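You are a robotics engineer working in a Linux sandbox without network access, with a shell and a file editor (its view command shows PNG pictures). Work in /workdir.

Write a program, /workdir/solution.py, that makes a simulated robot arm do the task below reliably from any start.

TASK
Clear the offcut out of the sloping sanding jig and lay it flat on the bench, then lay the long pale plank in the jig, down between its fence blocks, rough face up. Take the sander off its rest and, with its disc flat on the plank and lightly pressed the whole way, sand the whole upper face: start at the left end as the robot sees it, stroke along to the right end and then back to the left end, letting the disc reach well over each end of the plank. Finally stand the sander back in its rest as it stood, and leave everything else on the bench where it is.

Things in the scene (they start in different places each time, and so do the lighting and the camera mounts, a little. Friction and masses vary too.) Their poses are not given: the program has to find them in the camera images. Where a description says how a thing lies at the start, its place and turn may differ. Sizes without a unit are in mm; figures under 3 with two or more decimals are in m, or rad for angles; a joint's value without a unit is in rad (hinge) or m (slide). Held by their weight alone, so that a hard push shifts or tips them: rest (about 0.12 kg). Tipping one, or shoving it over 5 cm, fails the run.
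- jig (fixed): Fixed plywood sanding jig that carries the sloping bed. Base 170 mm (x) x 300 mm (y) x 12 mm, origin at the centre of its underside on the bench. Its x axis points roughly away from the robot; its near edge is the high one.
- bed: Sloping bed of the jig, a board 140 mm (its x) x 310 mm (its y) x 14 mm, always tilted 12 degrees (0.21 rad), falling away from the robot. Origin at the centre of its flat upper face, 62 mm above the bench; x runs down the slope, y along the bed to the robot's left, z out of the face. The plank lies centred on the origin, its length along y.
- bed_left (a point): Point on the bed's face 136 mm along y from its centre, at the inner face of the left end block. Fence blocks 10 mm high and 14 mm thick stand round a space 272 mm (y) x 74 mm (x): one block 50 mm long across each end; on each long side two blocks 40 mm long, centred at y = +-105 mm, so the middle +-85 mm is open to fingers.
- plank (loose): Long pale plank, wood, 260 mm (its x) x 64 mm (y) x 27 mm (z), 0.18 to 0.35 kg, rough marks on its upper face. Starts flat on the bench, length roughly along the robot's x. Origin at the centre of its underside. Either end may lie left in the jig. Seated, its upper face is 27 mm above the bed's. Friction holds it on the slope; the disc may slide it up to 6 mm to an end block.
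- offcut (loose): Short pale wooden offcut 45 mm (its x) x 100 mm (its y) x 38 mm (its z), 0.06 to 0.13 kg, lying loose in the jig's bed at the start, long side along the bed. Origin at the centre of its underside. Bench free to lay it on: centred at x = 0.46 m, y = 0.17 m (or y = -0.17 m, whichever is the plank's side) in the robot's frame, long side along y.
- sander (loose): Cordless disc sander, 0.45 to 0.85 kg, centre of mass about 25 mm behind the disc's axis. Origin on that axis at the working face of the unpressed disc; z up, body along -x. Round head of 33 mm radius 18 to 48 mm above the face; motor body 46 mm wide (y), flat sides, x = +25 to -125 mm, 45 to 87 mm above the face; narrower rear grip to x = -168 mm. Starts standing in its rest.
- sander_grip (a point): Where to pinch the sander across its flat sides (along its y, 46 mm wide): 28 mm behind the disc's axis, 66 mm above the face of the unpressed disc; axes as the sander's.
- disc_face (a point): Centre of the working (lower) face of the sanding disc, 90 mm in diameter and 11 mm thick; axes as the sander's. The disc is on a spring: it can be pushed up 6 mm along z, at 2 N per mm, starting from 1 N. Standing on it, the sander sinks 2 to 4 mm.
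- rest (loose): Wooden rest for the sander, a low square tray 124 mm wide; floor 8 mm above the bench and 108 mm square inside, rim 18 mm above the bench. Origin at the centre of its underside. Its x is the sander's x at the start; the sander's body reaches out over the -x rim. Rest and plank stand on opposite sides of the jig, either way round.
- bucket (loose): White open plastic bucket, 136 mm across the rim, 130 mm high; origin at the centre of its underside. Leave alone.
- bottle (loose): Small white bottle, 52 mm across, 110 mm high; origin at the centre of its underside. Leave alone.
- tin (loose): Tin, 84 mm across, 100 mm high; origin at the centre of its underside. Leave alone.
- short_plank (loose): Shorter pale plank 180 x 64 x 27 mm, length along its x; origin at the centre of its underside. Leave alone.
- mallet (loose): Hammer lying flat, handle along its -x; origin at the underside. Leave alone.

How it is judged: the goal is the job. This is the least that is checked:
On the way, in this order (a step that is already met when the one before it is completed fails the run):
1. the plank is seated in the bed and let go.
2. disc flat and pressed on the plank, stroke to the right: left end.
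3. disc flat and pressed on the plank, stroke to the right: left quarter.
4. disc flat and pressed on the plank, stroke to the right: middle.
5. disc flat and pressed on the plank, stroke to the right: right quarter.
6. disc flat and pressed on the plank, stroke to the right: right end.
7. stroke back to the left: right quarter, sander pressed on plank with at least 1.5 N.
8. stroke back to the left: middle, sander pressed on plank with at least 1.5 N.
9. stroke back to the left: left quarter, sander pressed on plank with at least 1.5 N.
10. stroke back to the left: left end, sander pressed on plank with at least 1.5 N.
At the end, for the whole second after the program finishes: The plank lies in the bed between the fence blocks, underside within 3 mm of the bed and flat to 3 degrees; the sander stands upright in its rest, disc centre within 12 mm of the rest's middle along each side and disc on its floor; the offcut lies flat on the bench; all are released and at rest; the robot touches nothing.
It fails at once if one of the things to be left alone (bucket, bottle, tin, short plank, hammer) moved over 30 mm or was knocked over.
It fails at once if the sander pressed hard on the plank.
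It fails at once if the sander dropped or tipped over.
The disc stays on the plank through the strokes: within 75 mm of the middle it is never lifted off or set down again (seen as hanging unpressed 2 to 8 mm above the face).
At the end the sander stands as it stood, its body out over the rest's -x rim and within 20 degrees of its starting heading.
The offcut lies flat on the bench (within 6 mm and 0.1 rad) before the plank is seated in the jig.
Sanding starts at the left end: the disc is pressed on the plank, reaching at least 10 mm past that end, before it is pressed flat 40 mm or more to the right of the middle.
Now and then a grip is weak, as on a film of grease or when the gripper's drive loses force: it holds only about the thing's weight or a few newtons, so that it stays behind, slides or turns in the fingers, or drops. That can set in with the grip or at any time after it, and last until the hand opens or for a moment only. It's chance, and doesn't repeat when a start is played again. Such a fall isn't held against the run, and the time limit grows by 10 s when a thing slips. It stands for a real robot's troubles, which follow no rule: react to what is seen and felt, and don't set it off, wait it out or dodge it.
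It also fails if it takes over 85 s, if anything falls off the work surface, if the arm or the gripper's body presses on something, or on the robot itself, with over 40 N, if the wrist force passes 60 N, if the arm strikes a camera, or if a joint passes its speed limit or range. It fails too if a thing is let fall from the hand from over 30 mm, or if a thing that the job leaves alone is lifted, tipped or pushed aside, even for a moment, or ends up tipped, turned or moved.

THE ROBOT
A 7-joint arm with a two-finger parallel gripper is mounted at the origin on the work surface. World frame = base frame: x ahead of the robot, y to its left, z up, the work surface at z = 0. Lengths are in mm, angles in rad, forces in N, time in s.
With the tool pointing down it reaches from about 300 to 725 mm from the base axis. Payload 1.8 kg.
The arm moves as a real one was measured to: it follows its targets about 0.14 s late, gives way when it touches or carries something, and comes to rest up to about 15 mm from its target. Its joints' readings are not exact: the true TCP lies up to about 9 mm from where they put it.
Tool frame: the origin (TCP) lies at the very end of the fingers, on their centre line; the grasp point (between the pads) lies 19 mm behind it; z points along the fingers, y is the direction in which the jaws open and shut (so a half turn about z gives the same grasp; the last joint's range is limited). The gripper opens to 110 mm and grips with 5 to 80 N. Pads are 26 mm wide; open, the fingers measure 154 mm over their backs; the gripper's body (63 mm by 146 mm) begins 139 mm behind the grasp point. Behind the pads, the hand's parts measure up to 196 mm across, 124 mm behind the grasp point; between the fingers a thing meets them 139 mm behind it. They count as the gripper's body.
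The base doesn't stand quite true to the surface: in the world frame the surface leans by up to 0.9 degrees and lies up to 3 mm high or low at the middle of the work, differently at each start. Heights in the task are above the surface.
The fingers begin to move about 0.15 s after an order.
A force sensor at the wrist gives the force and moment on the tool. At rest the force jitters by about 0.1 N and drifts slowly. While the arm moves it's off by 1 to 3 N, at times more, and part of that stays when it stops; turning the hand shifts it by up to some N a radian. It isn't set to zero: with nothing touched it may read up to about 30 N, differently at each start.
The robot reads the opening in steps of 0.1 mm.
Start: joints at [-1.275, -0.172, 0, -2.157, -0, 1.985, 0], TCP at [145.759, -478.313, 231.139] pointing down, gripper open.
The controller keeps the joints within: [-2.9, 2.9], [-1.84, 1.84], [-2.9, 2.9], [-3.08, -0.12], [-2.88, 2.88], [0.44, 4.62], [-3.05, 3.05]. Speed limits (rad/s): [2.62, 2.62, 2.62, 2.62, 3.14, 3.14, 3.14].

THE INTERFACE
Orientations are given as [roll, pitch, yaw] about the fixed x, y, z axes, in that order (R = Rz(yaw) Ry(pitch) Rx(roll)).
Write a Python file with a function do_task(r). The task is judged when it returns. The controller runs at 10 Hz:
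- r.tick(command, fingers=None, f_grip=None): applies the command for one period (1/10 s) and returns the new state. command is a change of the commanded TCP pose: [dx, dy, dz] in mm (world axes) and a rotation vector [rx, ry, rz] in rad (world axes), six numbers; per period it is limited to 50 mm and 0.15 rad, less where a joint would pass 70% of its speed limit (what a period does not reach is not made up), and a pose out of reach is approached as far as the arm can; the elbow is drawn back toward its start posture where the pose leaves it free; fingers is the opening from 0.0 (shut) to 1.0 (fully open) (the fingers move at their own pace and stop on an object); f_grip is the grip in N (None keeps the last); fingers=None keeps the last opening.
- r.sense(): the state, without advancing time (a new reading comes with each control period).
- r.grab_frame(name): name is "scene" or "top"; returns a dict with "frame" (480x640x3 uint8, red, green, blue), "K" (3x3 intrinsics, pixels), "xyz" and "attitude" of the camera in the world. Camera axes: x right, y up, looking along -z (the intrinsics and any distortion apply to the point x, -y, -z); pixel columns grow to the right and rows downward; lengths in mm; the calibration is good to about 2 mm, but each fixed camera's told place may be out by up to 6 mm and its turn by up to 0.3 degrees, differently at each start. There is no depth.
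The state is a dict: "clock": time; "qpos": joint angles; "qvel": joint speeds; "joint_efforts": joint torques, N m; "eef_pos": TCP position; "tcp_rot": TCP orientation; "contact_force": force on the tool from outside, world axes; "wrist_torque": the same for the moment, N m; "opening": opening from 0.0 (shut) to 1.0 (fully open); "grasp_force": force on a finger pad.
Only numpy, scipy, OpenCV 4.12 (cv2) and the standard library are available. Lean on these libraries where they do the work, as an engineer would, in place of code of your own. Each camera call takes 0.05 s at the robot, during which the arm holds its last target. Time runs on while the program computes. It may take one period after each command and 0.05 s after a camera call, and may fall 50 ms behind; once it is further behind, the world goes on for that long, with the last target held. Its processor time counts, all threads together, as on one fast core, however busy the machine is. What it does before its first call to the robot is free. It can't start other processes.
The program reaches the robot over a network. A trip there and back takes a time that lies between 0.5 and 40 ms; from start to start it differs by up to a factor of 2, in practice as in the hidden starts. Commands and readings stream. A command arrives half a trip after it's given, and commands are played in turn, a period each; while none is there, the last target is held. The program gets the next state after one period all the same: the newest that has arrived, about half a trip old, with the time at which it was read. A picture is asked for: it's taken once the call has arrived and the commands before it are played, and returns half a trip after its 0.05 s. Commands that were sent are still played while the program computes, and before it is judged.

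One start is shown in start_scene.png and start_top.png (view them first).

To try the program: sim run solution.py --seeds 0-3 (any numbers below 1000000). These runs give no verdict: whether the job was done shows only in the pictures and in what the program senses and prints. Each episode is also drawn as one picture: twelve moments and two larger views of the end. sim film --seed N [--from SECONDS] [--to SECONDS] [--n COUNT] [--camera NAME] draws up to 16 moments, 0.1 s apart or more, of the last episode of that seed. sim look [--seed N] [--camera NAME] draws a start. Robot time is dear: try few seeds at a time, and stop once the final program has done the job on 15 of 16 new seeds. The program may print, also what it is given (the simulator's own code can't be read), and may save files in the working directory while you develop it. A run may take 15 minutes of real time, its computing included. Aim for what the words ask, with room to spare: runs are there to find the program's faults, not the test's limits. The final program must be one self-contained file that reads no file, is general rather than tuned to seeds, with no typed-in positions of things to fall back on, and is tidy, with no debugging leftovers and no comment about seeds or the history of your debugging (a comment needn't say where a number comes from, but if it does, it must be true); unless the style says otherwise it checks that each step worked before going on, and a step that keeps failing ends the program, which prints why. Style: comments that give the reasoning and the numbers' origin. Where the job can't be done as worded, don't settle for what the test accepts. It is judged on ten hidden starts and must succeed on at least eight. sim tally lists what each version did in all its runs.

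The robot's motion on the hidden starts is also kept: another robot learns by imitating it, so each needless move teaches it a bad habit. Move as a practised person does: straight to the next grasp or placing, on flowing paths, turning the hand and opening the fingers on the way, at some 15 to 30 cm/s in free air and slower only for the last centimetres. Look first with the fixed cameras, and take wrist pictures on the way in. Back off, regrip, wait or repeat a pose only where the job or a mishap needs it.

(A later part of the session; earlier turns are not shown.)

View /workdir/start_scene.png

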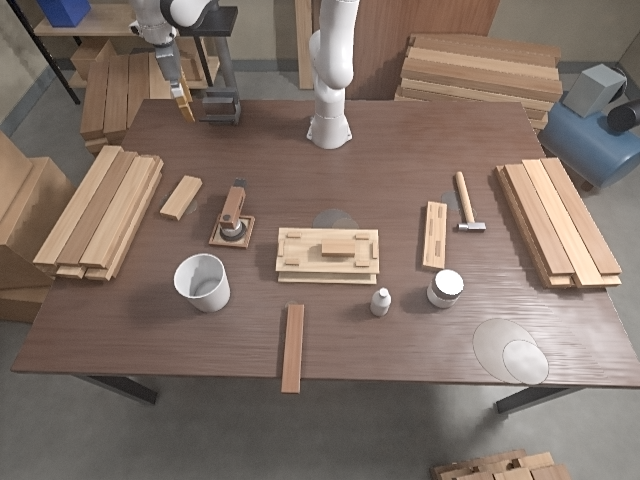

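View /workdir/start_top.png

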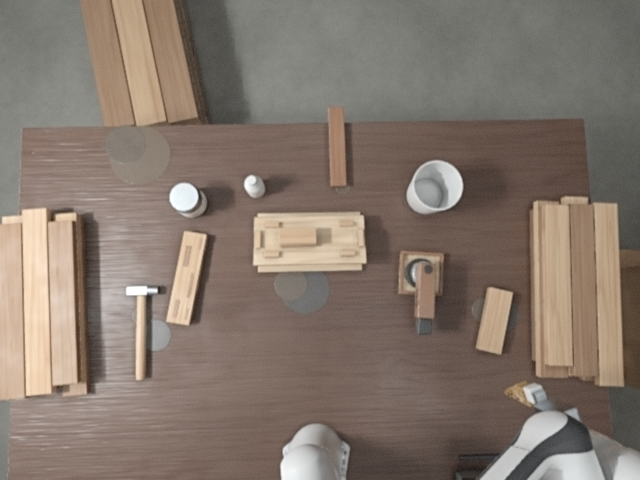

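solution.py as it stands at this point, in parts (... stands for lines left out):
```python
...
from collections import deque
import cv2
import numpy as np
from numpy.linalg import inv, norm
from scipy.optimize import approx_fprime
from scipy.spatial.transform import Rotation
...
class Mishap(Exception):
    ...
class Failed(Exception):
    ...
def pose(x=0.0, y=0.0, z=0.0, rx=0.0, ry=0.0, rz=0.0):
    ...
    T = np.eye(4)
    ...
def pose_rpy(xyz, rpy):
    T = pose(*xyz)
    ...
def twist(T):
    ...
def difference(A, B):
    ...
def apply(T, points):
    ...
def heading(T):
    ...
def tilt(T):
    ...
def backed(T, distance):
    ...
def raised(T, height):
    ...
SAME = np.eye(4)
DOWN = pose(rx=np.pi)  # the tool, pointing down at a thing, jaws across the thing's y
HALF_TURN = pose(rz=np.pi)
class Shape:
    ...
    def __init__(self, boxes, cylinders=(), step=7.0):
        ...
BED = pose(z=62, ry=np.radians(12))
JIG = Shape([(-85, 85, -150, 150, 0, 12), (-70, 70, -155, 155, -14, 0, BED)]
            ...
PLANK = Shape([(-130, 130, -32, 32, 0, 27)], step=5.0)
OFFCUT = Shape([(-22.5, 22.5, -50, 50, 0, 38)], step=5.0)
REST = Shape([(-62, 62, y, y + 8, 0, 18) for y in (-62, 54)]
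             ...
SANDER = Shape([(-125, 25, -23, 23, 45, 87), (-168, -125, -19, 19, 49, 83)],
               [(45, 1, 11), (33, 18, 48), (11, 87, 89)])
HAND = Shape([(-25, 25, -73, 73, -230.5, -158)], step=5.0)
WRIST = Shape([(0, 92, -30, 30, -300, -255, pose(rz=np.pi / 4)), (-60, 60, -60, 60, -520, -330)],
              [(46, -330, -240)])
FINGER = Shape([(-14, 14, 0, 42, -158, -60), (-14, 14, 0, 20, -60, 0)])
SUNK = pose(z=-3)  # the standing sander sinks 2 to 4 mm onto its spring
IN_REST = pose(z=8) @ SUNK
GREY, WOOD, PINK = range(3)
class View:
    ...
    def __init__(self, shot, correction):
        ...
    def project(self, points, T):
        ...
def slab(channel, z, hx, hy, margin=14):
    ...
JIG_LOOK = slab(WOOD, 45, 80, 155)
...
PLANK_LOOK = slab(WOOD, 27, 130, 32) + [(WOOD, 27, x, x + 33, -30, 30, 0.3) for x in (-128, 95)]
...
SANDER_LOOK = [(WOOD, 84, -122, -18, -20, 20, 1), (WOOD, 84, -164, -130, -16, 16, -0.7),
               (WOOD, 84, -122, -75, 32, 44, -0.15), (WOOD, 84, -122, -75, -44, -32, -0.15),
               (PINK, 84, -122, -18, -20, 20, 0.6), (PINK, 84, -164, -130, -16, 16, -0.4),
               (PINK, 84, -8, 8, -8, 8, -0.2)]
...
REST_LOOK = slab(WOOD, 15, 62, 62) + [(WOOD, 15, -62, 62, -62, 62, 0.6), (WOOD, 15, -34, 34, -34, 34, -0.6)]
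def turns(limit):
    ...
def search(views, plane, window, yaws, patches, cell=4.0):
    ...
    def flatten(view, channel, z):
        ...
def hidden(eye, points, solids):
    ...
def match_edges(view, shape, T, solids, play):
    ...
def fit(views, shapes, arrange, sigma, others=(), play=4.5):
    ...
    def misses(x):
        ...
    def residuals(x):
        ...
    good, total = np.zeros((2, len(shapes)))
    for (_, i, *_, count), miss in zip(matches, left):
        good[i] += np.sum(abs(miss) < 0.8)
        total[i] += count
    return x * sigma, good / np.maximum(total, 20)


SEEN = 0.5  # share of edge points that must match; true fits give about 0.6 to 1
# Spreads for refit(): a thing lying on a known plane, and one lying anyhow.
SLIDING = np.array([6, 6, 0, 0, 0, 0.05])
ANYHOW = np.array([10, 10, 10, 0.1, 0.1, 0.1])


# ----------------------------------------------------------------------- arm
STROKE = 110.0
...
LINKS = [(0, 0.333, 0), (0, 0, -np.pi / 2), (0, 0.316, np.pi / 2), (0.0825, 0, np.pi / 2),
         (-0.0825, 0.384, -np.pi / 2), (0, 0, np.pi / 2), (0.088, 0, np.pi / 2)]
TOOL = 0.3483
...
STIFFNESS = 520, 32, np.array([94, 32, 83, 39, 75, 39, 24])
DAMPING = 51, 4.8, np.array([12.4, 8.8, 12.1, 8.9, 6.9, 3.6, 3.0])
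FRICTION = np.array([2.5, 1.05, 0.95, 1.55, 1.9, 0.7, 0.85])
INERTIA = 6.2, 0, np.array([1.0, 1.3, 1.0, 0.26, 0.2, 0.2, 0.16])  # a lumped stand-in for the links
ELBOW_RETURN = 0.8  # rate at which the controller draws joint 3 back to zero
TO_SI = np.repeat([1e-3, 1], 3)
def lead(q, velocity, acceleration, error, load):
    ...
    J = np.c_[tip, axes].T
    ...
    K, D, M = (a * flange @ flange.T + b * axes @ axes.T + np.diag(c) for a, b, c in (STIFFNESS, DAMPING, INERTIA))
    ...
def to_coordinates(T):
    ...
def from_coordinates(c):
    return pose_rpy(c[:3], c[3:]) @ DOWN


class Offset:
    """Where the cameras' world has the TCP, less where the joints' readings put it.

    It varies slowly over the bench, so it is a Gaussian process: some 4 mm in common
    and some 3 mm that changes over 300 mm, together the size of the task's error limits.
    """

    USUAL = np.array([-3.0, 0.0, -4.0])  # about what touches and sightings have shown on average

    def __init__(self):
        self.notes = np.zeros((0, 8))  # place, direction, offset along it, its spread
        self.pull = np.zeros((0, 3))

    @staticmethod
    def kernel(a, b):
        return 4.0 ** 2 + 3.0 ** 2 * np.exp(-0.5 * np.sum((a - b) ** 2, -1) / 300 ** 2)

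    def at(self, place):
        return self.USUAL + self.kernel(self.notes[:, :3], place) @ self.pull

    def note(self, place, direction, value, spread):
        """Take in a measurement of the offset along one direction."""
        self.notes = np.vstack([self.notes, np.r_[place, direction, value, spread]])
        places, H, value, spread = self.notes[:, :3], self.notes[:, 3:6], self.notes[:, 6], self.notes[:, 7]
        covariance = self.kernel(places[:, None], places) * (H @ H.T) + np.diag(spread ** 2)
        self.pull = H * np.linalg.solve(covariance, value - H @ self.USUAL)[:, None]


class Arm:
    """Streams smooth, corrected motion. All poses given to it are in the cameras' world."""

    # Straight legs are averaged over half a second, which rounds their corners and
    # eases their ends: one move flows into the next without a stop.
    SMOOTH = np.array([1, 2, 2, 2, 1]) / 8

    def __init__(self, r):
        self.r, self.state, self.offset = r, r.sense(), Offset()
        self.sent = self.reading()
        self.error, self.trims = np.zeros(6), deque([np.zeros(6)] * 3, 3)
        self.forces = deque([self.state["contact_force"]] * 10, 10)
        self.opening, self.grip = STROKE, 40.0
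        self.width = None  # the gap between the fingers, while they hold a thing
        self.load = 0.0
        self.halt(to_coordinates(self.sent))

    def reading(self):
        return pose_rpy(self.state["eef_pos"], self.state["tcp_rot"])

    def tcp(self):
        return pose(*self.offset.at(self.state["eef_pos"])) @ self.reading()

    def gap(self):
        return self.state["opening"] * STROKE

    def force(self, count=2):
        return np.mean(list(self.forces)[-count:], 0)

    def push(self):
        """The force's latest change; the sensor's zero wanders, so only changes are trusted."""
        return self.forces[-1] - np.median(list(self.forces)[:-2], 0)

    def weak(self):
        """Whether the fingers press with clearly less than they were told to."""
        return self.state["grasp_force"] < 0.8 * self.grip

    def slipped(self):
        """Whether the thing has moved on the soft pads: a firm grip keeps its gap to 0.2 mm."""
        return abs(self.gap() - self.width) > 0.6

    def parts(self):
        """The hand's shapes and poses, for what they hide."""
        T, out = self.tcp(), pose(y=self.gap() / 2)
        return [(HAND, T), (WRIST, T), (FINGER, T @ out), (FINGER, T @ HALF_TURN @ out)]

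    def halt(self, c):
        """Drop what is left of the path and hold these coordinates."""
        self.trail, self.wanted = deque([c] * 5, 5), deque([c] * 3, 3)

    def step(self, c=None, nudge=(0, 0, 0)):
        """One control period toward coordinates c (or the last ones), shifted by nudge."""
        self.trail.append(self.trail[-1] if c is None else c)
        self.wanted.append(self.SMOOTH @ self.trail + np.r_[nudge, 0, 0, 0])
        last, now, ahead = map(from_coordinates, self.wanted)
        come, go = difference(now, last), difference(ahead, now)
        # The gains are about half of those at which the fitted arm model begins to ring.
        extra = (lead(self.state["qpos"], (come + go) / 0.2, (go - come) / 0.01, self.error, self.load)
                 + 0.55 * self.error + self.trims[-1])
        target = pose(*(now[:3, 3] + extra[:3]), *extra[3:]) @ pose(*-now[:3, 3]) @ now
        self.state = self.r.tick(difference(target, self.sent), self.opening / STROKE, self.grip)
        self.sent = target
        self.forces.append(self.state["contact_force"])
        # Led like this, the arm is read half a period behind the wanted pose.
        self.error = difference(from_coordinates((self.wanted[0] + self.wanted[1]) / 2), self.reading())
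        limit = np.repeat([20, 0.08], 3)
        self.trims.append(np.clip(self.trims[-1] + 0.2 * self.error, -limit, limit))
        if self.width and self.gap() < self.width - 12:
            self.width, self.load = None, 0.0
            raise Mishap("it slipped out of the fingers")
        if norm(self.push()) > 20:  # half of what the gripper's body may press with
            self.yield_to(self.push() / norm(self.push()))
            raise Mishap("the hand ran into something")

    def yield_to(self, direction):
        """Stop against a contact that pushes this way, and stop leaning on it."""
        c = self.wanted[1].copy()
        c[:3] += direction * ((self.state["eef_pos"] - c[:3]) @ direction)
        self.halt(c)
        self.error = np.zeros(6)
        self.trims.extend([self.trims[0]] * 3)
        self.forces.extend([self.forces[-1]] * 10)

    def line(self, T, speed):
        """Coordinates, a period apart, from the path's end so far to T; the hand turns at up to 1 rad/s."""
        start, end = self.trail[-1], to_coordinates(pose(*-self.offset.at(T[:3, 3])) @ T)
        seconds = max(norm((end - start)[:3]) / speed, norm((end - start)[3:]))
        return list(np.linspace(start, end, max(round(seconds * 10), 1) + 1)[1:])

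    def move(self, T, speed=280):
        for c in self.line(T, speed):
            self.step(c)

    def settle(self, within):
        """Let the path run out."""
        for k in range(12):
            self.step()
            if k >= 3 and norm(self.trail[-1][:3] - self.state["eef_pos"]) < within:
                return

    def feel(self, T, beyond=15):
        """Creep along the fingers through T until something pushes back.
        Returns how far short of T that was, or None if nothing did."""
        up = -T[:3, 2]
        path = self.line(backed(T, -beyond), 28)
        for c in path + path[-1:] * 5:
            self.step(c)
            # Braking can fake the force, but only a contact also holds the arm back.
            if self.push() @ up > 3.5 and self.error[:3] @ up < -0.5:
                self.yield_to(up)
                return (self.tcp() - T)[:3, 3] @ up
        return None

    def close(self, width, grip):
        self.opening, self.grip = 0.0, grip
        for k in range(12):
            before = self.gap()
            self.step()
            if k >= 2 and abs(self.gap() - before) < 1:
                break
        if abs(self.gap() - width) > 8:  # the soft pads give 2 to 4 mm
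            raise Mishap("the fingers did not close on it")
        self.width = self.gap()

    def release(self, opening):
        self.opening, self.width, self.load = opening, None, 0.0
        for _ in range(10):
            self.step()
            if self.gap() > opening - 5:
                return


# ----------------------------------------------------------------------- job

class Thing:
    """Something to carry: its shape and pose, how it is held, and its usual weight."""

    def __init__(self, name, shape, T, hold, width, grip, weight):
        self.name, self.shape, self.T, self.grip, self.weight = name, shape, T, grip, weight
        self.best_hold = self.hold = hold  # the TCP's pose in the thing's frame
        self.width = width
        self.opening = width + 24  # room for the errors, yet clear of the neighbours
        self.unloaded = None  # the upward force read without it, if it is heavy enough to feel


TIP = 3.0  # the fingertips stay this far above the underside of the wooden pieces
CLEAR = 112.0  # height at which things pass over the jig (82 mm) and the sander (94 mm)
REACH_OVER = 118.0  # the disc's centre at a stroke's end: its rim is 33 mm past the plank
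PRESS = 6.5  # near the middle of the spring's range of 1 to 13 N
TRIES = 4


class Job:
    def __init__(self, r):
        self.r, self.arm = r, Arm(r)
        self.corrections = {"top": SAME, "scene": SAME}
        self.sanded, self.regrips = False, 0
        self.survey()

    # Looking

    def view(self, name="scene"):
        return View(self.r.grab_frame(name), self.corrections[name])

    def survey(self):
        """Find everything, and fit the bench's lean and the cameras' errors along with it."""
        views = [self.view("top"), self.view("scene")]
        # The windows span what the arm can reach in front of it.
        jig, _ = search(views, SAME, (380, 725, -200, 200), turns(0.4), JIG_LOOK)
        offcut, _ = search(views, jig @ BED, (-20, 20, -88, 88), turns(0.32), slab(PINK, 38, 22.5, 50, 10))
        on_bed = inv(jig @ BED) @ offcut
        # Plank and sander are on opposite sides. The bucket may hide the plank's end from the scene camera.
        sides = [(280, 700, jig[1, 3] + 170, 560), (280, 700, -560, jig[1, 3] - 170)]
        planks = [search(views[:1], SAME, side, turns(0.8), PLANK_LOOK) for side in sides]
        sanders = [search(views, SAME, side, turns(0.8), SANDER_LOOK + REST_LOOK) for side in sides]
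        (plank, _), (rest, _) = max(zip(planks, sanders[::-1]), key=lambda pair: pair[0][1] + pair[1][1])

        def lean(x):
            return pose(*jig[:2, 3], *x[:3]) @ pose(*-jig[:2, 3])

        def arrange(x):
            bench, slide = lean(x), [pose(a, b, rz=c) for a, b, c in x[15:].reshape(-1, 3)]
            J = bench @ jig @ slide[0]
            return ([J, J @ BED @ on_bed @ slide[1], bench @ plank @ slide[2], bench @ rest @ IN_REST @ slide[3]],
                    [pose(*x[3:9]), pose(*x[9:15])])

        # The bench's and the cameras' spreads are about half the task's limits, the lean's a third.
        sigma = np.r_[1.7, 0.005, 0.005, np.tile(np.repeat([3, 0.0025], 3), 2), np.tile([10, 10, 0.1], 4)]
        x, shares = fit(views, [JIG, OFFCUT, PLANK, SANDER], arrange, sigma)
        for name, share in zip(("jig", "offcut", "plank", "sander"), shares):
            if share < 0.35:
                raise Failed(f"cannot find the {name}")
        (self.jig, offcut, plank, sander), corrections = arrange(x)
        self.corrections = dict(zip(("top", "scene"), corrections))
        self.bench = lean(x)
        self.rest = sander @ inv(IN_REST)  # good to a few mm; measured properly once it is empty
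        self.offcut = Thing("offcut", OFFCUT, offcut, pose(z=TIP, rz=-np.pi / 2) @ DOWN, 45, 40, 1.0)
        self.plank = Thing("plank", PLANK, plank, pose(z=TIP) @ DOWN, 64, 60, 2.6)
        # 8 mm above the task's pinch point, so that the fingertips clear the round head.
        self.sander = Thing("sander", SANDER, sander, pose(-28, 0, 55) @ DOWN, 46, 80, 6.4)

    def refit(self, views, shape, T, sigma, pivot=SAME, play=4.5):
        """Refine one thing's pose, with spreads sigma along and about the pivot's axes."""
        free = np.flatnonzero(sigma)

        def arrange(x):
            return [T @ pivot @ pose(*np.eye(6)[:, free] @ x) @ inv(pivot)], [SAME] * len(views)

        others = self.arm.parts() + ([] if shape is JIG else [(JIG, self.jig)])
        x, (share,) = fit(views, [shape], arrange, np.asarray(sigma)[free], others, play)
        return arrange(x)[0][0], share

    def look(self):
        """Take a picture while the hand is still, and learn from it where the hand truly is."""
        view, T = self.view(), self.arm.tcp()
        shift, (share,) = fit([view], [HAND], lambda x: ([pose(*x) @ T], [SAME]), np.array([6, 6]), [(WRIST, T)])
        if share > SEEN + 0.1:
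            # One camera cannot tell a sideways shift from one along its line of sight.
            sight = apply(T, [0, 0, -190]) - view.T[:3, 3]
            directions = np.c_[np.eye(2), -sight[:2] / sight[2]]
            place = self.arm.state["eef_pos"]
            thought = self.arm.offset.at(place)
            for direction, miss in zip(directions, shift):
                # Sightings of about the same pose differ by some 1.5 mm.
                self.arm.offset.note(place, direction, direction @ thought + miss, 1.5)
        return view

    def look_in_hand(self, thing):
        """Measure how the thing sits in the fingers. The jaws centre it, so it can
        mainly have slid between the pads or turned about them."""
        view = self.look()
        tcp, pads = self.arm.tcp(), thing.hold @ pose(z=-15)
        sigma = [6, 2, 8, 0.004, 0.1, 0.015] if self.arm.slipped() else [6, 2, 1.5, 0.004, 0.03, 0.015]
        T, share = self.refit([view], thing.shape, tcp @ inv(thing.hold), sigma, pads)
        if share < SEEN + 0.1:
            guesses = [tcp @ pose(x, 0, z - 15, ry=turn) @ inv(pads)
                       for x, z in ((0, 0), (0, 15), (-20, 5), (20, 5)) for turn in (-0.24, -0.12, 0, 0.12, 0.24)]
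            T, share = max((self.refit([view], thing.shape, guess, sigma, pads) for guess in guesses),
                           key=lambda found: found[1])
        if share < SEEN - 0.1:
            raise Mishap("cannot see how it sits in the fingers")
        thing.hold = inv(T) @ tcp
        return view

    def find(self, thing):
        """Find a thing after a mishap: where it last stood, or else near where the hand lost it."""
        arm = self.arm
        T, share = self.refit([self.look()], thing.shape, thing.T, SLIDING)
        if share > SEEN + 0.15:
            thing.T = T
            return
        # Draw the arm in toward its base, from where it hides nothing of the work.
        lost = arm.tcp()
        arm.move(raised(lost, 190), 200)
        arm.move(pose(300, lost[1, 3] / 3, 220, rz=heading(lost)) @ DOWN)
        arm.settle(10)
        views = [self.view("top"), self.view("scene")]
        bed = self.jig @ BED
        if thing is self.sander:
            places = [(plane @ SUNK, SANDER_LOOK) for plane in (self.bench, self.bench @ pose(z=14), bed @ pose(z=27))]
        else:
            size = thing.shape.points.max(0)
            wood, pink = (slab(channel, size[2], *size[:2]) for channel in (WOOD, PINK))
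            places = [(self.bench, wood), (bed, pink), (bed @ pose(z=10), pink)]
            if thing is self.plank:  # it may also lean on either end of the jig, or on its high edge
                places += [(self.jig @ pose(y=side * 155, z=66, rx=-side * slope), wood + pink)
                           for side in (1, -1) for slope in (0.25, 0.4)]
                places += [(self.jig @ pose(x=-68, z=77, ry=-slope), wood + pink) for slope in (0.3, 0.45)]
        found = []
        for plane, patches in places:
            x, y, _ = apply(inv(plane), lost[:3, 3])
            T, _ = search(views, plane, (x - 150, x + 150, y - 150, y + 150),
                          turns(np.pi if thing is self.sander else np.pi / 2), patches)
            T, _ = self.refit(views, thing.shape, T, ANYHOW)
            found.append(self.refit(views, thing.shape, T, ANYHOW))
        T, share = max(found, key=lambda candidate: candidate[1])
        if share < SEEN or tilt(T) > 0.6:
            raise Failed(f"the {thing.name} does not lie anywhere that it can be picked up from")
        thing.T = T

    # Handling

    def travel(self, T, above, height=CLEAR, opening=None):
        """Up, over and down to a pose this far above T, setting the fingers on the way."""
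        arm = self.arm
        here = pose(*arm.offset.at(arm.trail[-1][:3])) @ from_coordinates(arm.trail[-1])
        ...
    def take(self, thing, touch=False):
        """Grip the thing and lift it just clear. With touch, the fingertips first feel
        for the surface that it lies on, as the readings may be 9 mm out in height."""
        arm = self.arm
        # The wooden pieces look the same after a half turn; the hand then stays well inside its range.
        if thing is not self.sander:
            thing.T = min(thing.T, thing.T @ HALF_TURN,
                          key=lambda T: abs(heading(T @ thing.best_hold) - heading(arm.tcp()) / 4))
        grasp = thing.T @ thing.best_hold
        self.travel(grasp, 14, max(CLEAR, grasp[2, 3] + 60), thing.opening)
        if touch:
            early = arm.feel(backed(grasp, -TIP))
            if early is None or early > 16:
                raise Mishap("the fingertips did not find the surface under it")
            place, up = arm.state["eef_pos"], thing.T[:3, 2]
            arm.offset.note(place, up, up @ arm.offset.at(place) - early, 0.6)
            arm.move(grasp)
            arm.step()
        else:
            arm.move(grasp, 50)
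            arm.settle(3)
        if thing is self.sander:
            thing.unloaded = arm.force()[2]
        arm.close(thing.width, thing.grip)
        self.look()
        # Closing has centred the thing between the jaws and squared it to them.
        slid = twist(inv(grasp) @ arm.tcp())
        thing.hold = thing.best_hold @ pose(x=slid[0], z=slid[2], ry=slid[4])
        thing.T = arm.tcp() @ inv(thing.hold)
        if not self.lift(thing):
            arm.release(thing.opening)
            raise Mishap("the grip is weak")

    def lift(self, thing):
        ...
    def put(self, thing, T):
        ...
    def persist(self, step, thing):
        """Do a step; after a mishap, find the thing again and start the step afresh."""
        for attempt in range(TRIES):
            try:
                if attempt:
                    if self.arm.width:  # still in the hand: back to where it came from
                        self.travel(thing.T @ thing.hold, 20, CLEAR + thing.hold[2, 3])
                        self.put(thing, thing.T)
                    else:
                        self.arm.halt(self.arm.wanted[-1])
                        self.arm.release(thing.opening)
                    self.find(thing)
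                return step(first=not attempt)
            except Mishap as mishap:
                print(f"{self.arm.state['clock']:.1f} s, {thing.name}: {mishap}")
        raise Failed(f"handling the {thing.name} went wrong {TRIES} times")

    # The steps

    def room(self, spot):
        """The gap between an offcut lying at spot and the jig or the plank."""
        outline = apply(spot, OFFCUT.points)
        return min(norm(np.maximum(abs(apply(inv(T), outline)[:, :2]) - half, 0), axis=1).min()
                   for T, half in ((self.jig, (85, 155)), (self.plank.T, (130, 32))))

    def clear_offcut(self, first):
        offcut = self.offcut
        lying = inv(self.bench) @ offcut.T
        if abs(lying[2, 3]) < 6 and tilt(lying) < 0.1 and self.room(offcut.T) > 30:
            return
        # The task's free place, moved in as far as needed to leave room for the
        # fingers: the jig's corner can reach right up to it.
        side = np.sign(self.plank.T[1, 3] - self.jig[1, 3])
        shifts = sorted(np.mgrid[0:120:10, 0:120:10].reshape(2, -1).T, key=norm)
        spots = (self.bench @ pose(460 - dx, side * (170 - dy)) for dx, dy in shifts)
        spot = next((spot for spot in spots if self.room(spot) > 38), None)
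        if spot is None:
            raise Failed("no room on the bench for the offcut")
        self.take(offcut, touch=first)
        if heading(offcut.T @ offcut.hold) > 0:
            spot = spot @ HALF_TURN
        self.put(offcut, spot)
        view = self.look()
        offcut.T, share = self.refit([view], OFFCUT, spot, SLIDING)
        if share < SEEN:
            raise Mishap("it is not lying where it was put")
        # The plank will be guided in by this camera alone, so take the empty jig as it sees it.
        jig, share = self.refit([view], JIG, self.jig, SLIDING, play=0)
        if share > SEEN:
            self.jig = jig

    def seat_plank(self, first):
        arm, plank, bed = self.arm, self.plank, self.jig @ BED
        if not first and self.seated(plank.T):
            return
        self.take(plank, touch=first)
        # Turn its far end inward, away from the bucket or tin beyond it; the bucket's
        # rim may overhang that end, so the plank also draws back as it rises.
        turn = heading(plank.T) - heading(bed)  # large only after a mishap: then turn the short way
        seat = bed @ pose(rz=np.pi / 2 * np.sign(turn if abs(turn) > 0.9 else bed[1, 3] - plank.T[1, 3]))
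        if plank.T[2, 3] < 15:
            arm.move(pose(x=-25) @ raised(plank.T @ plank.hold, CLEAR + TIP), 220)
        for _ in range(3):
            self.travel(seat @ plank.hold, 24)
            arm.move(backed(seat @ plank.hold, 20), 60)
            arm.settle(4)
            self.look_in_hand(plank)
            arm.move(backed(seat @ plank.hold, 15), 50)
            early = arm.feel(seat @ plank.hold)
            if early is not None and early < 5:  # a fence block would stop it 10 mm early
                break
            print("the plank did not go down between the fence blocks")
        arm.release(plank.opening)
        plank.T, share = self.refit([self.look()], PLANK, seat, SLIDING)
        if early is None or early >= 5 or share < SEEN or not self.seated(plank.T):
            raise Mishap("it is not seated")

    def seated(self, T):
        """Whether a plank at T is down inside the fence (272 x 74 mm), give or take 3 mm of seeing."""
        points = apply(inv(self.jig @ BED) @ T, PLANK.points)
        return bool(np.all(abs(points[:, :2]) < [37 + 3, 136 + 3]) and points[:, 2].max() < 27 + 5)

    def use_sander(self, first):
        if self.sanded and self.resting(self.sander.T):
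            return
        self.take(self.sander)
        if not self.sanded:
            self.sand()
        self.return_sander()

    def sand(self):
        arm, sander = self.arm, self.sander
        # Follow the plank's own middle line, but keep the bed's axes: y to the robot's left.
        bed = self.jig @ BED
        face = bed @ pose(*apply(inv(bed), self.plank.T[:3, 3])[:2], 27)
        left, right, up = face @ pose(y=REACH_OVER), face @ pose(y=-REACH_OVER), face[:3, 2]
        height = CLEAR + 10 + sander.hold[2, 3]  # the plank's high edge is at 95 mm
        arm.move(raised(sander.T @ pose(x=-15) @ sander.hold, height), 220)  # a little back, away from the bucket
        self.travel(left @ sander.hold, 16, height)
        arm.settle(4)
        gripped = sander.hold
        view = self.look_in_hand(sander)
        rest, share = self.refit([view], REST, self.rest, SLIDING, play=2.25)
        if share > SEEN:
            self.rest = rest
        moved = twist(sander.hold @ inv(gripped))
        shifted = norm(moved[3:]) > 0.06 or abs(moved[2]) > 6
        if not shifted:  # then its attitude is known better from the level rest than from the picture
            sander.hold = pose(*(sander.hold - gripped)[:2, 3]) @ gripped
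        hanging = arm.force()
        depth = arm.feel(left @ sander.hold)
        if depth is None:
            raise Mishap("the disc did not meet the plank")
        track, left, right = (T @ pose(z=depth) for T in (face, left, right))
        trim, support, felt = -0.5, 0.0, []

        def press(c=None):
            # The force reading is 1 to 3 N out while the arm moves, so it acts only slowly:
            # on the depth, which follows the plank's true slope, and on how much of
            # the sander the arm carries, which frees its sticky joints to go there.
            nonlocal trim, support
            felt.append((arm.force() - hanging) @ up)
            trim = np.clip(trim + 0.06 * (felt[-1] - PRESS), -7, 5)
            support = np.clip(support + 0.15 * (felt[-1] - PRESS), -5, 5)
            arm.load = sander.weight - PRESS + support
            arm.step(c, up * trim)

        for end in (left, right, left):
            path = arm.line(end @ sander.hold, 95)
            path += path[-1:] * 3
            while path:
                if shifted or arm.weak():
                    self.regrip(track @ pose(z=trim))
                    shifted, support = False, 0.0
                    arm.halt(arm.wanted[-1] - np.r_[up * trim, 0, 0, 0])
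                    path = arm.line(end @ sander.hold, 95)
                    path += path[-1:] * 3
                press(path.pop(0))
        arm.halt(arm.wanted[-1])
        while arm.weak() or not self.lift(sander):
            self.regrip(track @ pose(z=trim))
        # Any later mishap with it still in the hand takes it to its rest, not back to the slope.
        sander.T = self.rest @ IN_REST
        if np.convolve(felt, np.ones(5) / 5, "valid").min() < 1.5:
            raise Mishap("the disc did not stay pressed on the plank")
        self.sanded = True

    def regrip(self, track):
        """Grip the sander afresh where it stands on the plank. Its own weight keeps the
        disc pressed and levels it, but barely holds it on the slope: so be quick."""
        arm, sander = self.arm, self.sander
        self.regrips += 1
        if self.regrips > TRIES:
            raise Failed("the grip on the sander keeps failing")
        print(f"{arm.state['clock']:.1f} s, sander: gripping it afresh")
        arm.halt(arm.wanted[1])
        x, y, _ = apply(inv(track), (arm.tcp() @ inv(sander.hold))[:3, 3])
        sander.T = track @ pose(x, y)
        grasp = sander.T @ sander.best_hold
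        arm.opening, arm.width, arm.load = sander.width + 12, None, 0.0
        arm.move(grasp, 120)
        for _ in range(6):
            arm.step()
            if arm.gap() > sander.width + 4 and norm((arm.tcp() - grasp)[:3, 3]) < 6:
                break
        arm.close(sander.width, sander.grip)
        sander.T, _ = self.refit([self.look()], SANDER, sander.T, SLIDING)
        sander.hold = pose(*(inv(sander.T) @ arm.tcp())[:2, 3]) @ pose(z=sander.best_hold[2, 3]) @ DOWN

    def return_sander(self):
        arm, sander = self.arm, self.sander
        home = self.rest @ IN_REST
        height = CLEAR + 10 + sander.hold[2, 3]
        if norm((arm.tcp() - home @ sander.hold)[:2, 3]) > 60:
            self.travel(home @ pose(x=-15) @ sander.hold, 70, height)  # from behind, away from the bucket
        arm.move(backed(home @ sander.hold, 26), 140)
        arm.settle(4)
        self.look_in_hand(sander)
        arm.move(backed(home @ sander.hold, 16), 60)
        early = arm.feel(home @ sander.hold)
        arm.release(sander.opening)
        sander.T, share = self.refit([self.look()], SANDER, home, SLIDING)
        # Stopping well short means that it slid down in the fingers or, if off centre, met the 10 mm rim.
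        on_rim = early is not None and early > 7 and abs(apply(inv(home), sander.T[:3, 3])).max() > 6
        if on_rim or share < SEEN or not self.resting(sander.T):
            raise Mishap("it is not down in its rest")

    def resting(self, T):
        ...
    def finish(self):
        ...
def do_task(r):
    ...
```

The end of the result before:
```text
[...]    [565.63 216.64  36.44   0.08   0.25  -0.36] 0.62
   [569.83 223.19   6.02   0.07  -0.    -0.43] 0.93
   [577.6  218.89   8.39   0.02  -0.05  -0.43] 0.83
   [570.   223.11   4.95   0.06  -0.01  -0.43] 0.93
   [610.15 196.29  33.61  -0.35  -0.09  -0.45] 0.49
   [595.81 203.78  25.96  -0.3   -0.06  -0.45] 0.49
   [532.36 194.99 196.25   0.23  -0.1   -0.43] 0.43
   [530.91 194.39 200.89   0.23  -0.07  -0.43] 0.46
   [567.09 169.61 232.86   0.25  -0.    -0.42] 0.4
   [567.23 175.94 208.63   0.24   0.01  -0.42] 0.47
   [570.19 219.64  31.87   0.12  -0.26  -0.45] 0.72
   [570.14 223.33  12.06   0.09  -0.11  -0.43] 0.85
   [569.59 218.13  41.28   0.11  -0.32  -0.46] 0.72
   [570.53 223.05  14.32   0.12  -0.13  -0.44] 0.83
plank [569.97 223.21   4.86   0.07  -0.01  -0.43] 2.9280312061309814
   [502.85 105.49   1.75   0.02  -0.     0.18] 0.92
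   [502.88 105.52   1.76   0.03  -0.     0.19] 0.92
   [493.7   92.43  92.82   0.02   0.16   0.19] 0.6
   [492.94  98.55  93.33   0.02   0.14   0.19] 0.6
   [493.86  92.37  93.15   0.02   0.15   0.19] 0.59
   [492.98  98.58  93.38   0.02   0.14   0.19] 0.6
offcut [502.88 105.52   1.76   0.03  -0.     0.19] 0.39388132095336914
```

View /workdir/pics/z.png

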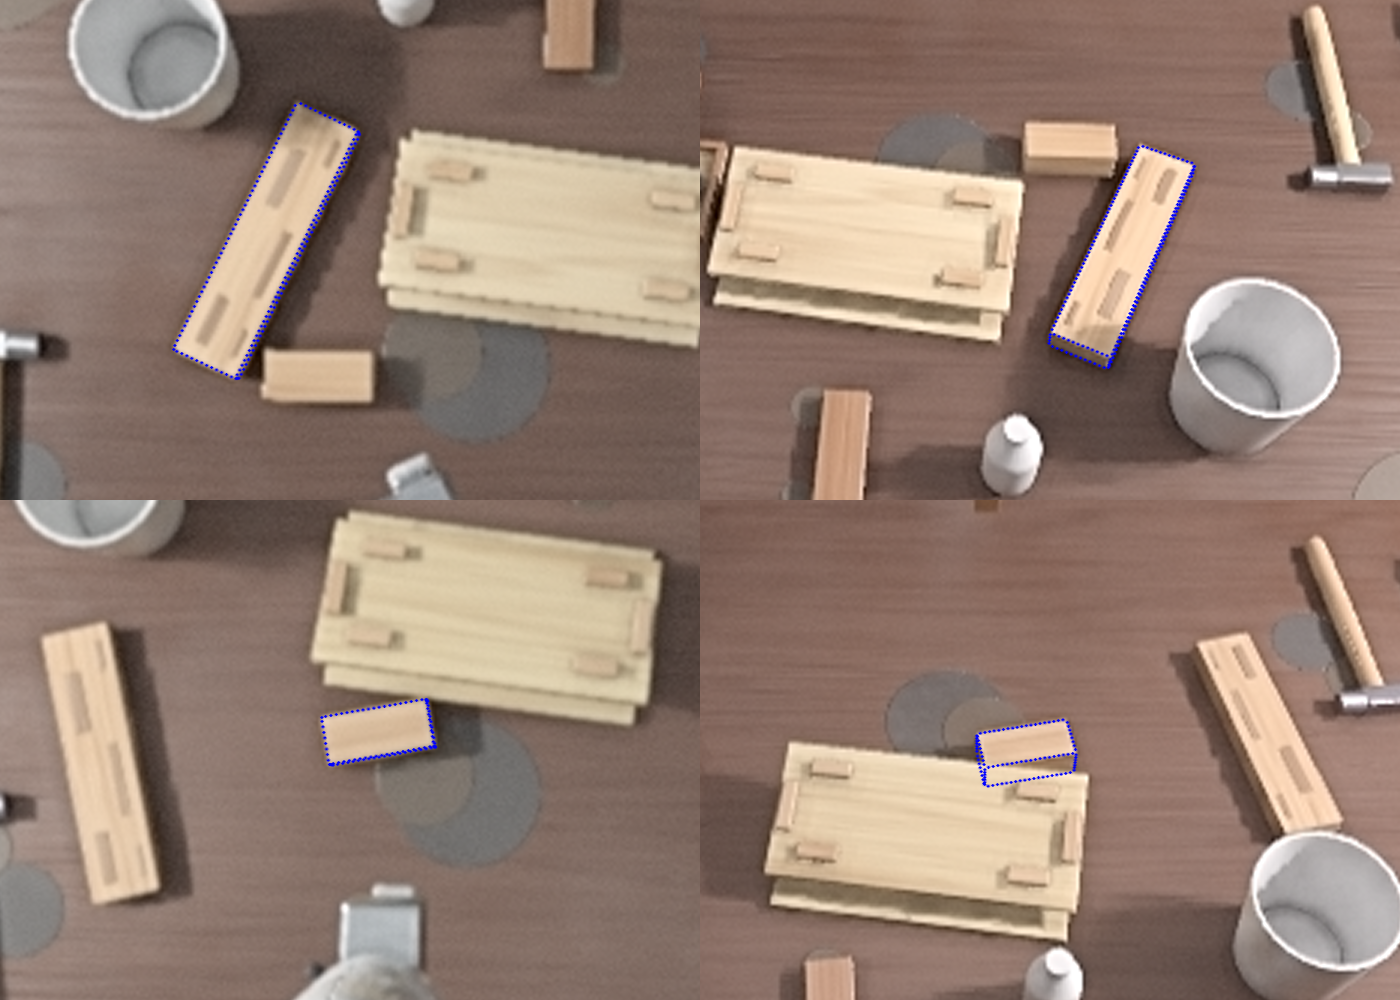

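```bash
cd /workdir; python - <<'E'
s=open('solution.py').read()
def rep(a,b):
    global s
    assert s.count(a)==1,(s.count(a),a)
    s=s.replace(a,b)
def between(a,b,new):
    global s
    i=s.index(a);j=s.index(b,i);s=s[:i]+new+s[j:]
between('''            T, _ = self.refit(views, thing.shape, T, ANYHOW)''','    # Handling','''            T, share = self.refit(views, thing.shape, T, SLIDING)
            if share > SEEN + 0.25:  # plainly lying on this plane
                break
            found.append((T, share))
            # A free pose always fits a little better, so it must win clearly.
            T, share = self.refit(views, thing.shape, self.refit(views, thing.shape, T, ANYHOW)[0], ANYHOW)
            found.append((T, share - 0.08))
        else:
            T, share = max(found, key=lambda candidate: candidate[1])
        if share < SEEN or tilt(T) > 0.6:
            raise Failed(f"the {thing.name} does not lie anywhere that it can be picked up from")
        if thing is self.plank and max(mottling(view, T) for view in views) < 0.03:
            raise Failed("the plank has fallen rough face down")
        thing.T = T

''')
rep('''SEEN = 0.5 ''','''def mottling(view, T):
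    """The share of the plank's upper face that is clearly darker than the grain line it
    lies on. The rough marks make it 0.08 or more."""
    grid = np.stack(np.meshgrid(np.arange(-120, 121, 4), np.arange(-24, 25, 3), 27), -1)[:, :, 0]
    grey = cv2.remap(view.image[..., GREY], np.float32(view.project(grid, T)), None, cv2.INTER_LINEAR)
    return np.mean(grey < 0.93 * np.median(grey, 1, keepdims=True))


SEEN = 0.5 ''')
rep('''        self.look()
        # Closing has''','''        view = self.look()
        # Closing has''')
rep('''            raise Mishap("the grip is weak")
''','''            raise Mishap("the grip is weak")
        return view
''')
rep('''        for the surface that it lies on, as the readings may be 9 mm out in height."""''','''        for the surface that it lies on, as the readings may be 9 mm out in height.
        Returns the picture taken as it was gripped."""''')
between('    def room(self','    def seated(self','''    def clear_offcut(self, first):
        offcut, plank = self.offcut, self.plank
        # If it has dropped flat on the bench, and not where the fingers will grip the plank, it may stay.
        lying = inv(self.bench) @ offcut.T
        if abs(lying[2, 3]) < 5 and tilt(lying) < 0.08 and room(offcut.T, plank.T, 15, 60) > 0:
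            return
        # The task's free place, moved in as far as needed to leave room for the
        # fingers: the jig's corner can reach right up to it.
        side = np.sign(plank.T[1, 3] - self.jig[1, 3])
        shifts = sorted(np.mgrid[0:120:10, 0:120:10].reshape(2, -1).T, key=norm)
        spots = (self.bench @ pose(460 - dx, side * (170 - dy)) for dx, dy in shifts)
        spot = next((T for T in spots if min(room(T, self.jig, 85, 155), room(T, plank.T, 130, 32)) > 38), None)
        if spot is None:
            raise Failed("no room on the bench for the offcut")
        self.take(offcut, touch=first)
        if heading(offcut.T @ offcut.hold) > 0:
            spot = spot @ HALF_TURN
        self.put(offcut, spot)
        offcut.T, share = self.refit([self.look()], OFFCUT, spot, SLIDING)
        if share < SEEN:
            raise Mishap("it is not lying where it was put")

    def seat_plank(self, first):
        arm, plank = self.arm, self.plank
        if self.seated(plank.T):  # it dropped into place
            return
        view = self.take(plank, touch=first)
        if plank.T[2, 3] < 15:
            # The bucket's rim may overhang its far end, so it draws back as it rises.
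            arm.move(pose(x=-25) @ raised(plank.T @ plank.hold, CLEAR + TIP), 220)
            plank.T = pose(x=-25) @ plank.T
            # It will be guided in by the scene camera alone, so take the empty jig as that sees it.
            jig, share = self.refit([view], JIG, self.jig, SLIDING, play=0)
            if share > SEEN:
                self.jig = jig
        # Turn the far end inward, away from the bucket or tin beyond it; or, if a
        # mishap has left the plank well turned already, the short way.
        bed = self.jig @ BED
        turn = heading(plank.T) - heading(bed)
        seat = bed @ pose(rz=np.pi / 2 * np.sign(turn if abs(turn) > 0.9 else bed[1, 3] - plank.T[1, 3]))
        for _ in range(2):
            self.travel(seat @ plank.hold, 24)
            arm.move(backed(seat @ plank.hold, 20), 60)
            arm.settle(4)
            self.look_in_hand(plank)
            arm.move(backed(seat @ plank.hold, 15), 50)
            early = arm.feel(seat @ plank.hold)
            if early is not None and early < 5:  # a fence block would stop it 10 mm early
                break
        else:
            raise Mishap("it does not go down between the fence blocks")
        arm.release(plank.opening)
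        plank.T, share = self.refit([self.look()], PLANK, seat, SLIDING)
        if share < SEEN or not self.seated(plank.T):
            raise Mishap("it is not seated")

''')
rep('''TRIES = 4

''','''TRIES = 4


def room(offcut, T, hx, hy):
    """The gap, seen from above, between the offcut and a rectangle of these half sizes at T."""
    outside = abs(apply(inv(T) @ offcut, OFFCUT.points)[:, :2]) - [hx, hy]
    return norm(np.maximum(outside, 0), axis=1).min()

''')
between('    def sand(self','    def return_sander','''    def sand(self):
        arm, sander = self.arm, self.sander
        # The sander's track follows the plank's own middle, on the bed's axes: y to the robot's left.
        bed = self.jig @ BED
        track = bed @ pose(*apply(inv(bed), self.plank.T[:3, 3])[:2], 27) @ SUNK
        left, right, up = track @ pose(y=REACH_OVER), track @ pose(y=-REACH_OVER), track[:3, 2]
        hanging, shifted = self.set_on_plank(left)
        trim, support, felt = -0.5, 0.0, []

        def press(c=None):
            # The force reading is 1 to 3 N out while the arm moves, so it acts only slowly:
            # on the depth, which follows the plank's true slope, and on how much of
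            # the sander the arm carries, which frees its sticky joints to go there.
            nonlocal trim, support
            felt.append((arm.force() - hanging) @ up)
            trim = np.clip(trim + 0.06 * (felt[-1] - PRESS), -8, 5)
            support = np.clip(support + 0.15 * (felt[-1] - PRESS), -5, 5)
            arm.load = sander.weight - PRESS + support
            arm.step(c, up * trim)

        for end in (left, right, left):  # bed the disc in at the left end, then the two strokes
            while True:
                path = arm.line(end @ sander.hold, 95)
                path += path[-1:] * 3  # lets the smoothed path all but reach the end
                while path and not (shifted or arm.weak() or arm.slipped()):
                    press(path.pop(0))
                if not path:
                    break
                for _ in range(4):  # come to rest, still pressing
                    press()
                self.regrip(track)
                shifted, trim, support = False, 0.0, 0.0
        arm.halt(arm.wanted[-1])
        while arm.weak() or not self.lift(sander):
            self.regrip(track)
        # Any later mishap with it still in the hand takes it to its rest, not back to the slope.
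        sander.T = self.rest @ IN_REST
        if np.convolve(felt, np.ones(5) / 5, "valid").min() < 1.5:
            raise Mishap("the disc did not stay pressed on the plank")
        self.sanded = True

    def set_on_plank(self, T):
        """Carry the sander to T and lower it until the disc presses. Returns the force
        read as it hung just above, and whether it has shifted in the fingers."""
        arm, sander = self.arm, self.sander
        height = OVER_PLANK + sander.hold[2, 3]
        arm.move(raised(sander.T @ pose(x=-15) @ sander.hold, height), 220)  # a little back, away from the bucket
        self.travel(T @ sander.hold, 19, height)
        arm.settle(4)
        gripped = sander.hold
        view = self.look_in_hand(sander)
        rest, share = self.refit([view], REST, self.rest, SLIDING, play=2.25)
        if share > SEEN:
            self.rest = rest
        moved = twist(sander.hold @ inv(gripped))
        shifted = arm.slipped() or norm(moved[3:]) > 0.06
        if not shifted:  # then its attitude is known better from the level rest than from the picture
            sander.hold = pose(*(sander.hold - gripped)[:2, 3]) @ gripped
        hanging = arm.force()
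        early = arm.feel(T @ sander.hold)
        if early is None:
            raise Mishap("the disc did not meet the plank")
        sander.hold = pose(z=early) @ sander.hold  # the touch tells best how low it hangs
        return hanging, shifted

    def regrip(self, track):
        """Grip the sander afresh where it stands on the plank. Its own weight levels it
        and keeps the disc pressed, but it creeps down the slope (10 mm were seen in half
        a second), so the fingers open for two periods only and the hand stays put."""
        arm, sander = self.arm, self.sander
        self.regrips += 1
        if self.regrips > TRIES:
            raise Failed("the grip on the sander keeps failing")
        print(f"{arm.state['clock']:.1f} s, sander: gripping it afresh")
        arm.halt(arm.wanted[-1])
        x, y, _ = apply(inv(track), (arm.tcp() @ inv(sander.hold))[:3, 3])
        sander.T = track @ pose(x, y)
        arm.opening, arm.width, arm.load = sander.opening, None, 0.0
        arm.step()
        arm.step()
        arm.close(sander.width, sander.grip)
        seen, share = self.refit([self.look()], SANDER, sander.T, [10, 2, 0, 0, 0, 0])
        if share > SEEN:
            sander.T = seen
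        sander.hold = inv(sander.T) @ arm.tcp()

''')
rep("        height = CLEAR + 10 + sander.hold[2, 3]\n","        height = OVER_PLANK + sander.hold[2, 3]\n")
rep("REACH_OVER = ","OVER_PLANK = 122.0  # the same for the sander over the seated plank (95 mm), its disc being tilted\nREACH_OVER = ")
rep("self.travel(thing.T @ thing.hold, 20, CLEAR + thing.hold[2, 3])","self.travel(thing.T @ thing.hold, 20, OVER_PLANK + thing.hold[2, 3])")
open('solution.py','w').write(s)
E
python - <<'E'
import sys,glob,pickle; sys.path.insert(0,'/workdir')
from solution import *
for f in sorted(glob.glob('/workdir/data/g*')):
    d=pickle.load(open(f,'rb'))
    class R:
        def sense(s): return d['s']
        def grab_frame(s,n): return d[n][0]
    j=Job(R()); print([round(mottling(j.view(n),j.plank.T),2) for n in ('top','scene')],end=' ')
E
cat solution.py dev/wrap.py > dev/try.py; echo "_PLAN={'427428':('weak',80,62),'447407':('drop',60,25),'451372':('drop',40,6),'449576':('drop',80,17)}" >> dev/try.py; sim run dev/try.py --seeds 2,4,5,7
```

```text
[np.float64(0.19), np.float64(0.21)] [np.float64(0.19), np.float64(0.2)] [np.float64(0.18), np.float64(0.21)] [np.float64(0.21), np.float64(0.23)] [np.float64(0.19), np.float64(0.2)] [np.float64(0.17), np.float64(0.19)] [np.float64(0.22), np.float64(0.26)] [np.float64(0.21), np.float64(0.21)] [np.float64(0.19), np.float64(0.2)] [np.float64(0.17), np.float64(0.2)] [np.float64(0.22), np.float64(0.13)] [np.float64(0.21), np.float64(0.22)] [np.float64(0.19), np.float64(0.19)] [np.float64(0.21), np.float64(0.21)] seed 2: ran (22.04 s, 0.14 s of it while the program computed)
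  peaks (forces smoothed over 0.04 s; joint_speed as a share of its limit): {'wrist_N': 35.38, 'joint_speed': 0.52}
  printed:
    15.2 s, plank: it slipped out of the fingers
    19.6 s, plank: the hand ran into something
    19.8 s, plank: the hand ran into something
    20.7 s, plank: the hand ran into something
    stopped: handling the plank went wrong 4 times
    0.3 jig [ 0.6  0.4 -0. ] q[0.76 0.76 0.8  0.71] | 3.9 FEEL -1.3 lat [ 0.5 -0.8] off [-3.  0. -4.] | 4.6 hand [1.1 0.8] q[0.74] | 7.5 FEEL -1.1 lat [ 0.7 -1.4] off [-1.9  0.6 -3.1] | 7.8 hand [ 0.9 -0.6] q[0.81] | 7.8 offcut [ 0.5 -0.2  0.4] q[0.92] | 11.5 FEEL 0.0 lat [ 0.3 -0.3] off [-1.6  0.1 -3.6] | 12.2 hand [-0.4 -0.4] q[0.77] | 13.0 jig [ 0.1 -0.2  0.1] q[0.73] | 14.6 INJECT drop at [557.  55. 116.] | 14.8 !!! grip 5 gap 63.4 in ['move', 'travel', 'seat_plank'] | 15.3 !!! grip 0 gap 4.4 in ['release', 'persist', 'do_task'] | 15.8 hand [-0.5 -0.8] q[0.93] | 15.8 plank [-0.7 -4.9 -2.1] q[0.07] | 18.1 plank [ -3.2 -11.2   3.7] q[0.76] | 19.7 hand [0.6 0.2] q[0.82] | 19.7 plank [1.4 4.7 0.2] q[0.78] | 20.0 hand [1.  0.2] q[0.8] | 20.0 plank [-1.3  1.9  1.1] q[0.86]
    log 447407
seed 4: ran (43.25 s, 0.16 s of it while the program computed)
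  peaks (forces smoothed over 0.04 s; joint_speed as a share of its limit): {'wrist_N': 8.53, 'joint_speed': 0.49}
  printed:
    5.7 s, offcut: it slipped out of the fingers
    done
    press min 3.0 max 8.8 mean 6.5 mu 0.24 err [4.06 5.37 1.5  0.4  0.47 0.38]
    0.3 jig [1.  0.2 0.1] q[0.81 0.77 0.85 0.73] | 3.9 FEEL 3.2 lat [ 2.  -0.5] off [-3.  0. -4.] | 4.6 hand [-3.3 -1.1] q[0.74] | 5.1 INJECT drop at [626. -12.  87.] | 5.3 !!! grip 1 gap 44.9 in ['move', 'travel', 'put'] | 5.8 !!! grip 0 gap 1.6 in ['release', 'persist', 'do_task'] | 6.2 hand [ 1.4 -2.6] q[0.71] | 6.2 offcut [-4.   9.6  2.3] q[0.97] | 8.1 hand [-0.9 -0.2] q[0.79] | 11.0 FEEL -2.1 lat [-0.1 -1. ] off [-5.4 -2.5 -6.8] | 11.4 hand [-0.8 -1.1] q[0.65] | 11.4 offcut [-1.   2.4 -1. ] q[0.91] | 15.4 FEEL -1.9 lat [1.2 0.1] off [-5.5 -3.3 -6.3] | 16.1 hand [-0.5 -0.9] q[0.65] | 16.9 jig [ 0.1 -0.  -0.2] q[0.78] | 19.6 hand [-0.4 -0. ] q[0.81] | 19.6 plank [ 0.2  1.4 -0.2 -0.  -0.3 -0.1] q[0.84] | 20.6 FEEL 0.1 lat [-1.3  0.1] off [-6.2 -2.  -6.5] | 21.0 hand [-0.7 -0.2] q[0.78] | 21.0 plank [-0.5  0.2  0.4] q[0.84] | 25.3 hand [-1.3  1.6] q[0.75] | 28.7 hand [ 0.3 -1.3] q[0.78] | 28.7 sander [ 1.2  0.4  0.1 -0.   0.4  0.2] q[0.75] | 28.7 rest [-5.2 -2.8 -0.6] q[0.88] | 30.0 FEEL -3.4 lat [1.8 0.7] off [-5.7 -3.4 -6.4] | 39.5 hand [0.7 0.6] q[0.77] | 39.5 sander [ 1.6 -3.1  0.3 -0.  -0.5 -0.2] q[0.74] | 40.7 FEEL 3.4 lat [0.9 0.8] off [-6.7  0.1 -5.7] | 41.1 hand [0.3 0.4] q[0.91] | 41.1 sander [-1.3 -1.5 -1.3] q[0.79] | 41.9 plank [ 0.2 -0.2 -0. ] q[0.9] | 41.9 sander [-0. -0. -0.] q[0.78]
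    log 451372
seed 5: ran (29.91 s, 0.6 s of it while the program computed)
  peaks (forces smoothed over 0.04 s; joint_speed as a share of its limit): {'wrist_N': 7.76, 'joint_speed': 0.46}
  printed:
    5.7 s, offcut: the grip is weak
    25.8 s, sander: it slipped out of the fingers
    stopped: the sander does not lie anywhere that it can be picked up from
    0.3 jig [ 0.6  0.6 -0. ] q[0.75 0.69 0.86 0.76] | 4.0 FEEL -0.8 lat [-0.5 -0.9] off [-3.  0. -4.] | 4.7 hand [-0.7 -3.3] q[0.85] | 4.8 !!! grip 2 gap 44.7 in ['lift', 'take', 'clear_offcut'] | 5.4 FEEL None lat [0.2 0.5] off [-3.4 -3.  -3.2] | 5.5 !!! grip 2 gap 44.7 in ['release', 'take', 'clear_offcut'] | 5.8 hand [ 0.6 -0.6] q[0.72] | 5.8 offcut [-1.1 -0.4 -0. ] q[0.79] | 6.9 hand [-0.2 -0.3] q[0.85] | 9.8 FEEL -1.3 lat [ 0.9 -1.4] off [-3.2 -3.  -3.3] | 10.2 hand [2.9 0.1] q[0.85] | 10.2 offcut [ 0.5 -3.9 -1. ] q[0.85] | 14.1 FEEL -1.9 lat [ 0.8 -0.2] off [-1.5 -2.3 -4.7] | 14.8 hand [-2.6 -1.7] q[0.7] | 15.6 jig [ 0.  -0.1  0.1] q[0.72] | 18.2 hand [0.8 0.7] q[0.91] | 18.2 plank [ 0.1  1.4  0.1 -0.   0.1  0.1] q[0.78] | 19.3 FEEL -0.8 lat [-1.5  0.1] off [-2.8 -3.3 -3.3] | 19.6 hand [-0.   0.5] q[0.89] | 19.6 plank [-0.9  0.8  0.5] q[0.88] | 23.6 hand [-2.7  0.5] q[0.76] | 25.2 INJECT drop at [ 534. -228.  183.] | 25.4 !!! grip 17 gap 44.7 in ['move', 'travel', 'set_on_plank'] | 25.9 !!! grip 0 gap 1.6 in ['release', 'persist', 'do_task'] | 26.4 hand [-0.6 -0.9] q[0.75] | 26.4 sander [18.3 15.2 -0. ] q[0.22] | 28.3 sander [-3.8  1.6 -1.6] q[0.21] | 28.3 sander [-3.   2.3  6.4 -1.1  1.4  0.9] q[0.25] | 28.3 sander [ 7.3  1.6 16.4 -0.   0.3  0.6] q[0.25] | 28.4 sander [-2.6  2.3 -3.3] q[0.17] | 28.4 sander [ 1.6 -0.5  9.8 -0.9  1.1 -0.1] q[0.24] | 28.4 sander [ 2.3 -3.3  2.8 -2.2 -1.4 -0.6] q[0.25] | 28.6 sander [-0.3  3.1 -2.2] q[0.3] | 28.6 sander [ 1.9  5.  -3.3 -1.2  1.2  0.9] q[0.26] | 28.6 sander [ -3.8   1.5 -21.5  -2.1   1.2   2.6] q[0.26]
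    log 449576
seed 7: ran (39.07 s, 0.17 s of it while the program computed)
  peaks (forces smoothed over 0.04 s; joint_speed as a share of its limit): {'wrist_N': 7.63, 'joint_speed': 0.48}
  printed:
    26.8 s, sander: gripping it afresh
    done
    press min 3.3 max 8.0 mean 6.3 mu 0.20 err [2.69 4.39 1.95 0.47 0.41 0.21]
    0.3 jig [ 1.2  0.3 -0.2] q[0.78 0.9  0.71 0.73] | 4.0 FEEL 2.0 lat [ 2.  -0.9] off [-3.  0. -4.] | 4.7 hand [-1.8 -3.1] q[0.82] | 7.4 FEEL -1.2 lat [0.1 0.1] off [-4.8 -2.6 -5.6] | 7.8 hand [-0.8 -0.8] q[0.84] | 7.8 offcut [-2.1 -0.7 -1.6] q[0.68] | 11.2 FEEL 1.6 lat [ 0.3 -0.4] off [-5.1 -3.1 -5.2] | 11.8 hand [-1.5 -1.3] q[0.91] | 12.6 jig [ 0.3 -0.3  0.1] q[0.7] | 14.9 hand [-0.4 -0.2] q[0.85] | 14.9 plank [-0.2  1.8 -0.1  0.  -0.1  0.1] q[0.81] | 16.1 FEEL 0.2 lat [-1.5 -0.1] off [-5.4 -3.  -5.6] | 16.5 hand [-0.3 -0.4] q[0.82] | 16.5 plank [-0.1  0.   0.4] q[0.86] | 20.1 hand [-1.7  1.7] q[0.71] | 23.6 hand [ 0.5 -1.3] q[0.8] | 23.6 sander [ 1.8  0.9  0.2  0.   0.8 -0.1] q[0.73] | 23.6 rest [-3.9 -1.5 -2.2] q[0.8] | 24.7 FEEL 2.7 lat [3.  1.6] off [-5.5 -4.  -6.1] | 26.3 INJECT weak at [579.  58. 155.] | 26.4 !!! grip 20 gap 43.4 in ['press', 'sand', 'use_sander'] | 26.9 !!! grip 80 gap 43.4 in ['regrip', 'sand', 'use_sander'] | 27.4 hand [-0.6 -0.1] q[0.9] | 27.4 sander [-0.1 -2.6] q[0.78] | 35.3 hand [ 0.5 -0.1] q[0.61] | 35.3 sander [-0.3  0.6 -0.1  0.  -1.6 -0.5] q[0.74] | 36.5 FEEL -0.8 lat [ 2.1 -1. ] off [-6.  -1.2 -5. ] | 36.9 hand [0.4 0.8] q[0.68] | 36.9 sander [ 5.   4.3 -2.1] q[0.8] | 37.8 plank [ 0.2 -0.1  0.1] q[0.83] | 37.8 sander [0.3 0.3 1.5] q[0.74]
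    log 427428
seed 2 drawn, picture: /workdir/pics/film_33_2.png
seed 4 drawn, picture: /workdir/pics/film_33_4.png
seed 5 drawn, picture: /workdir/pics/film_33_5.png
seed 7 drawn, picture: /workdir/pics/film_33_7.png
4 run
```

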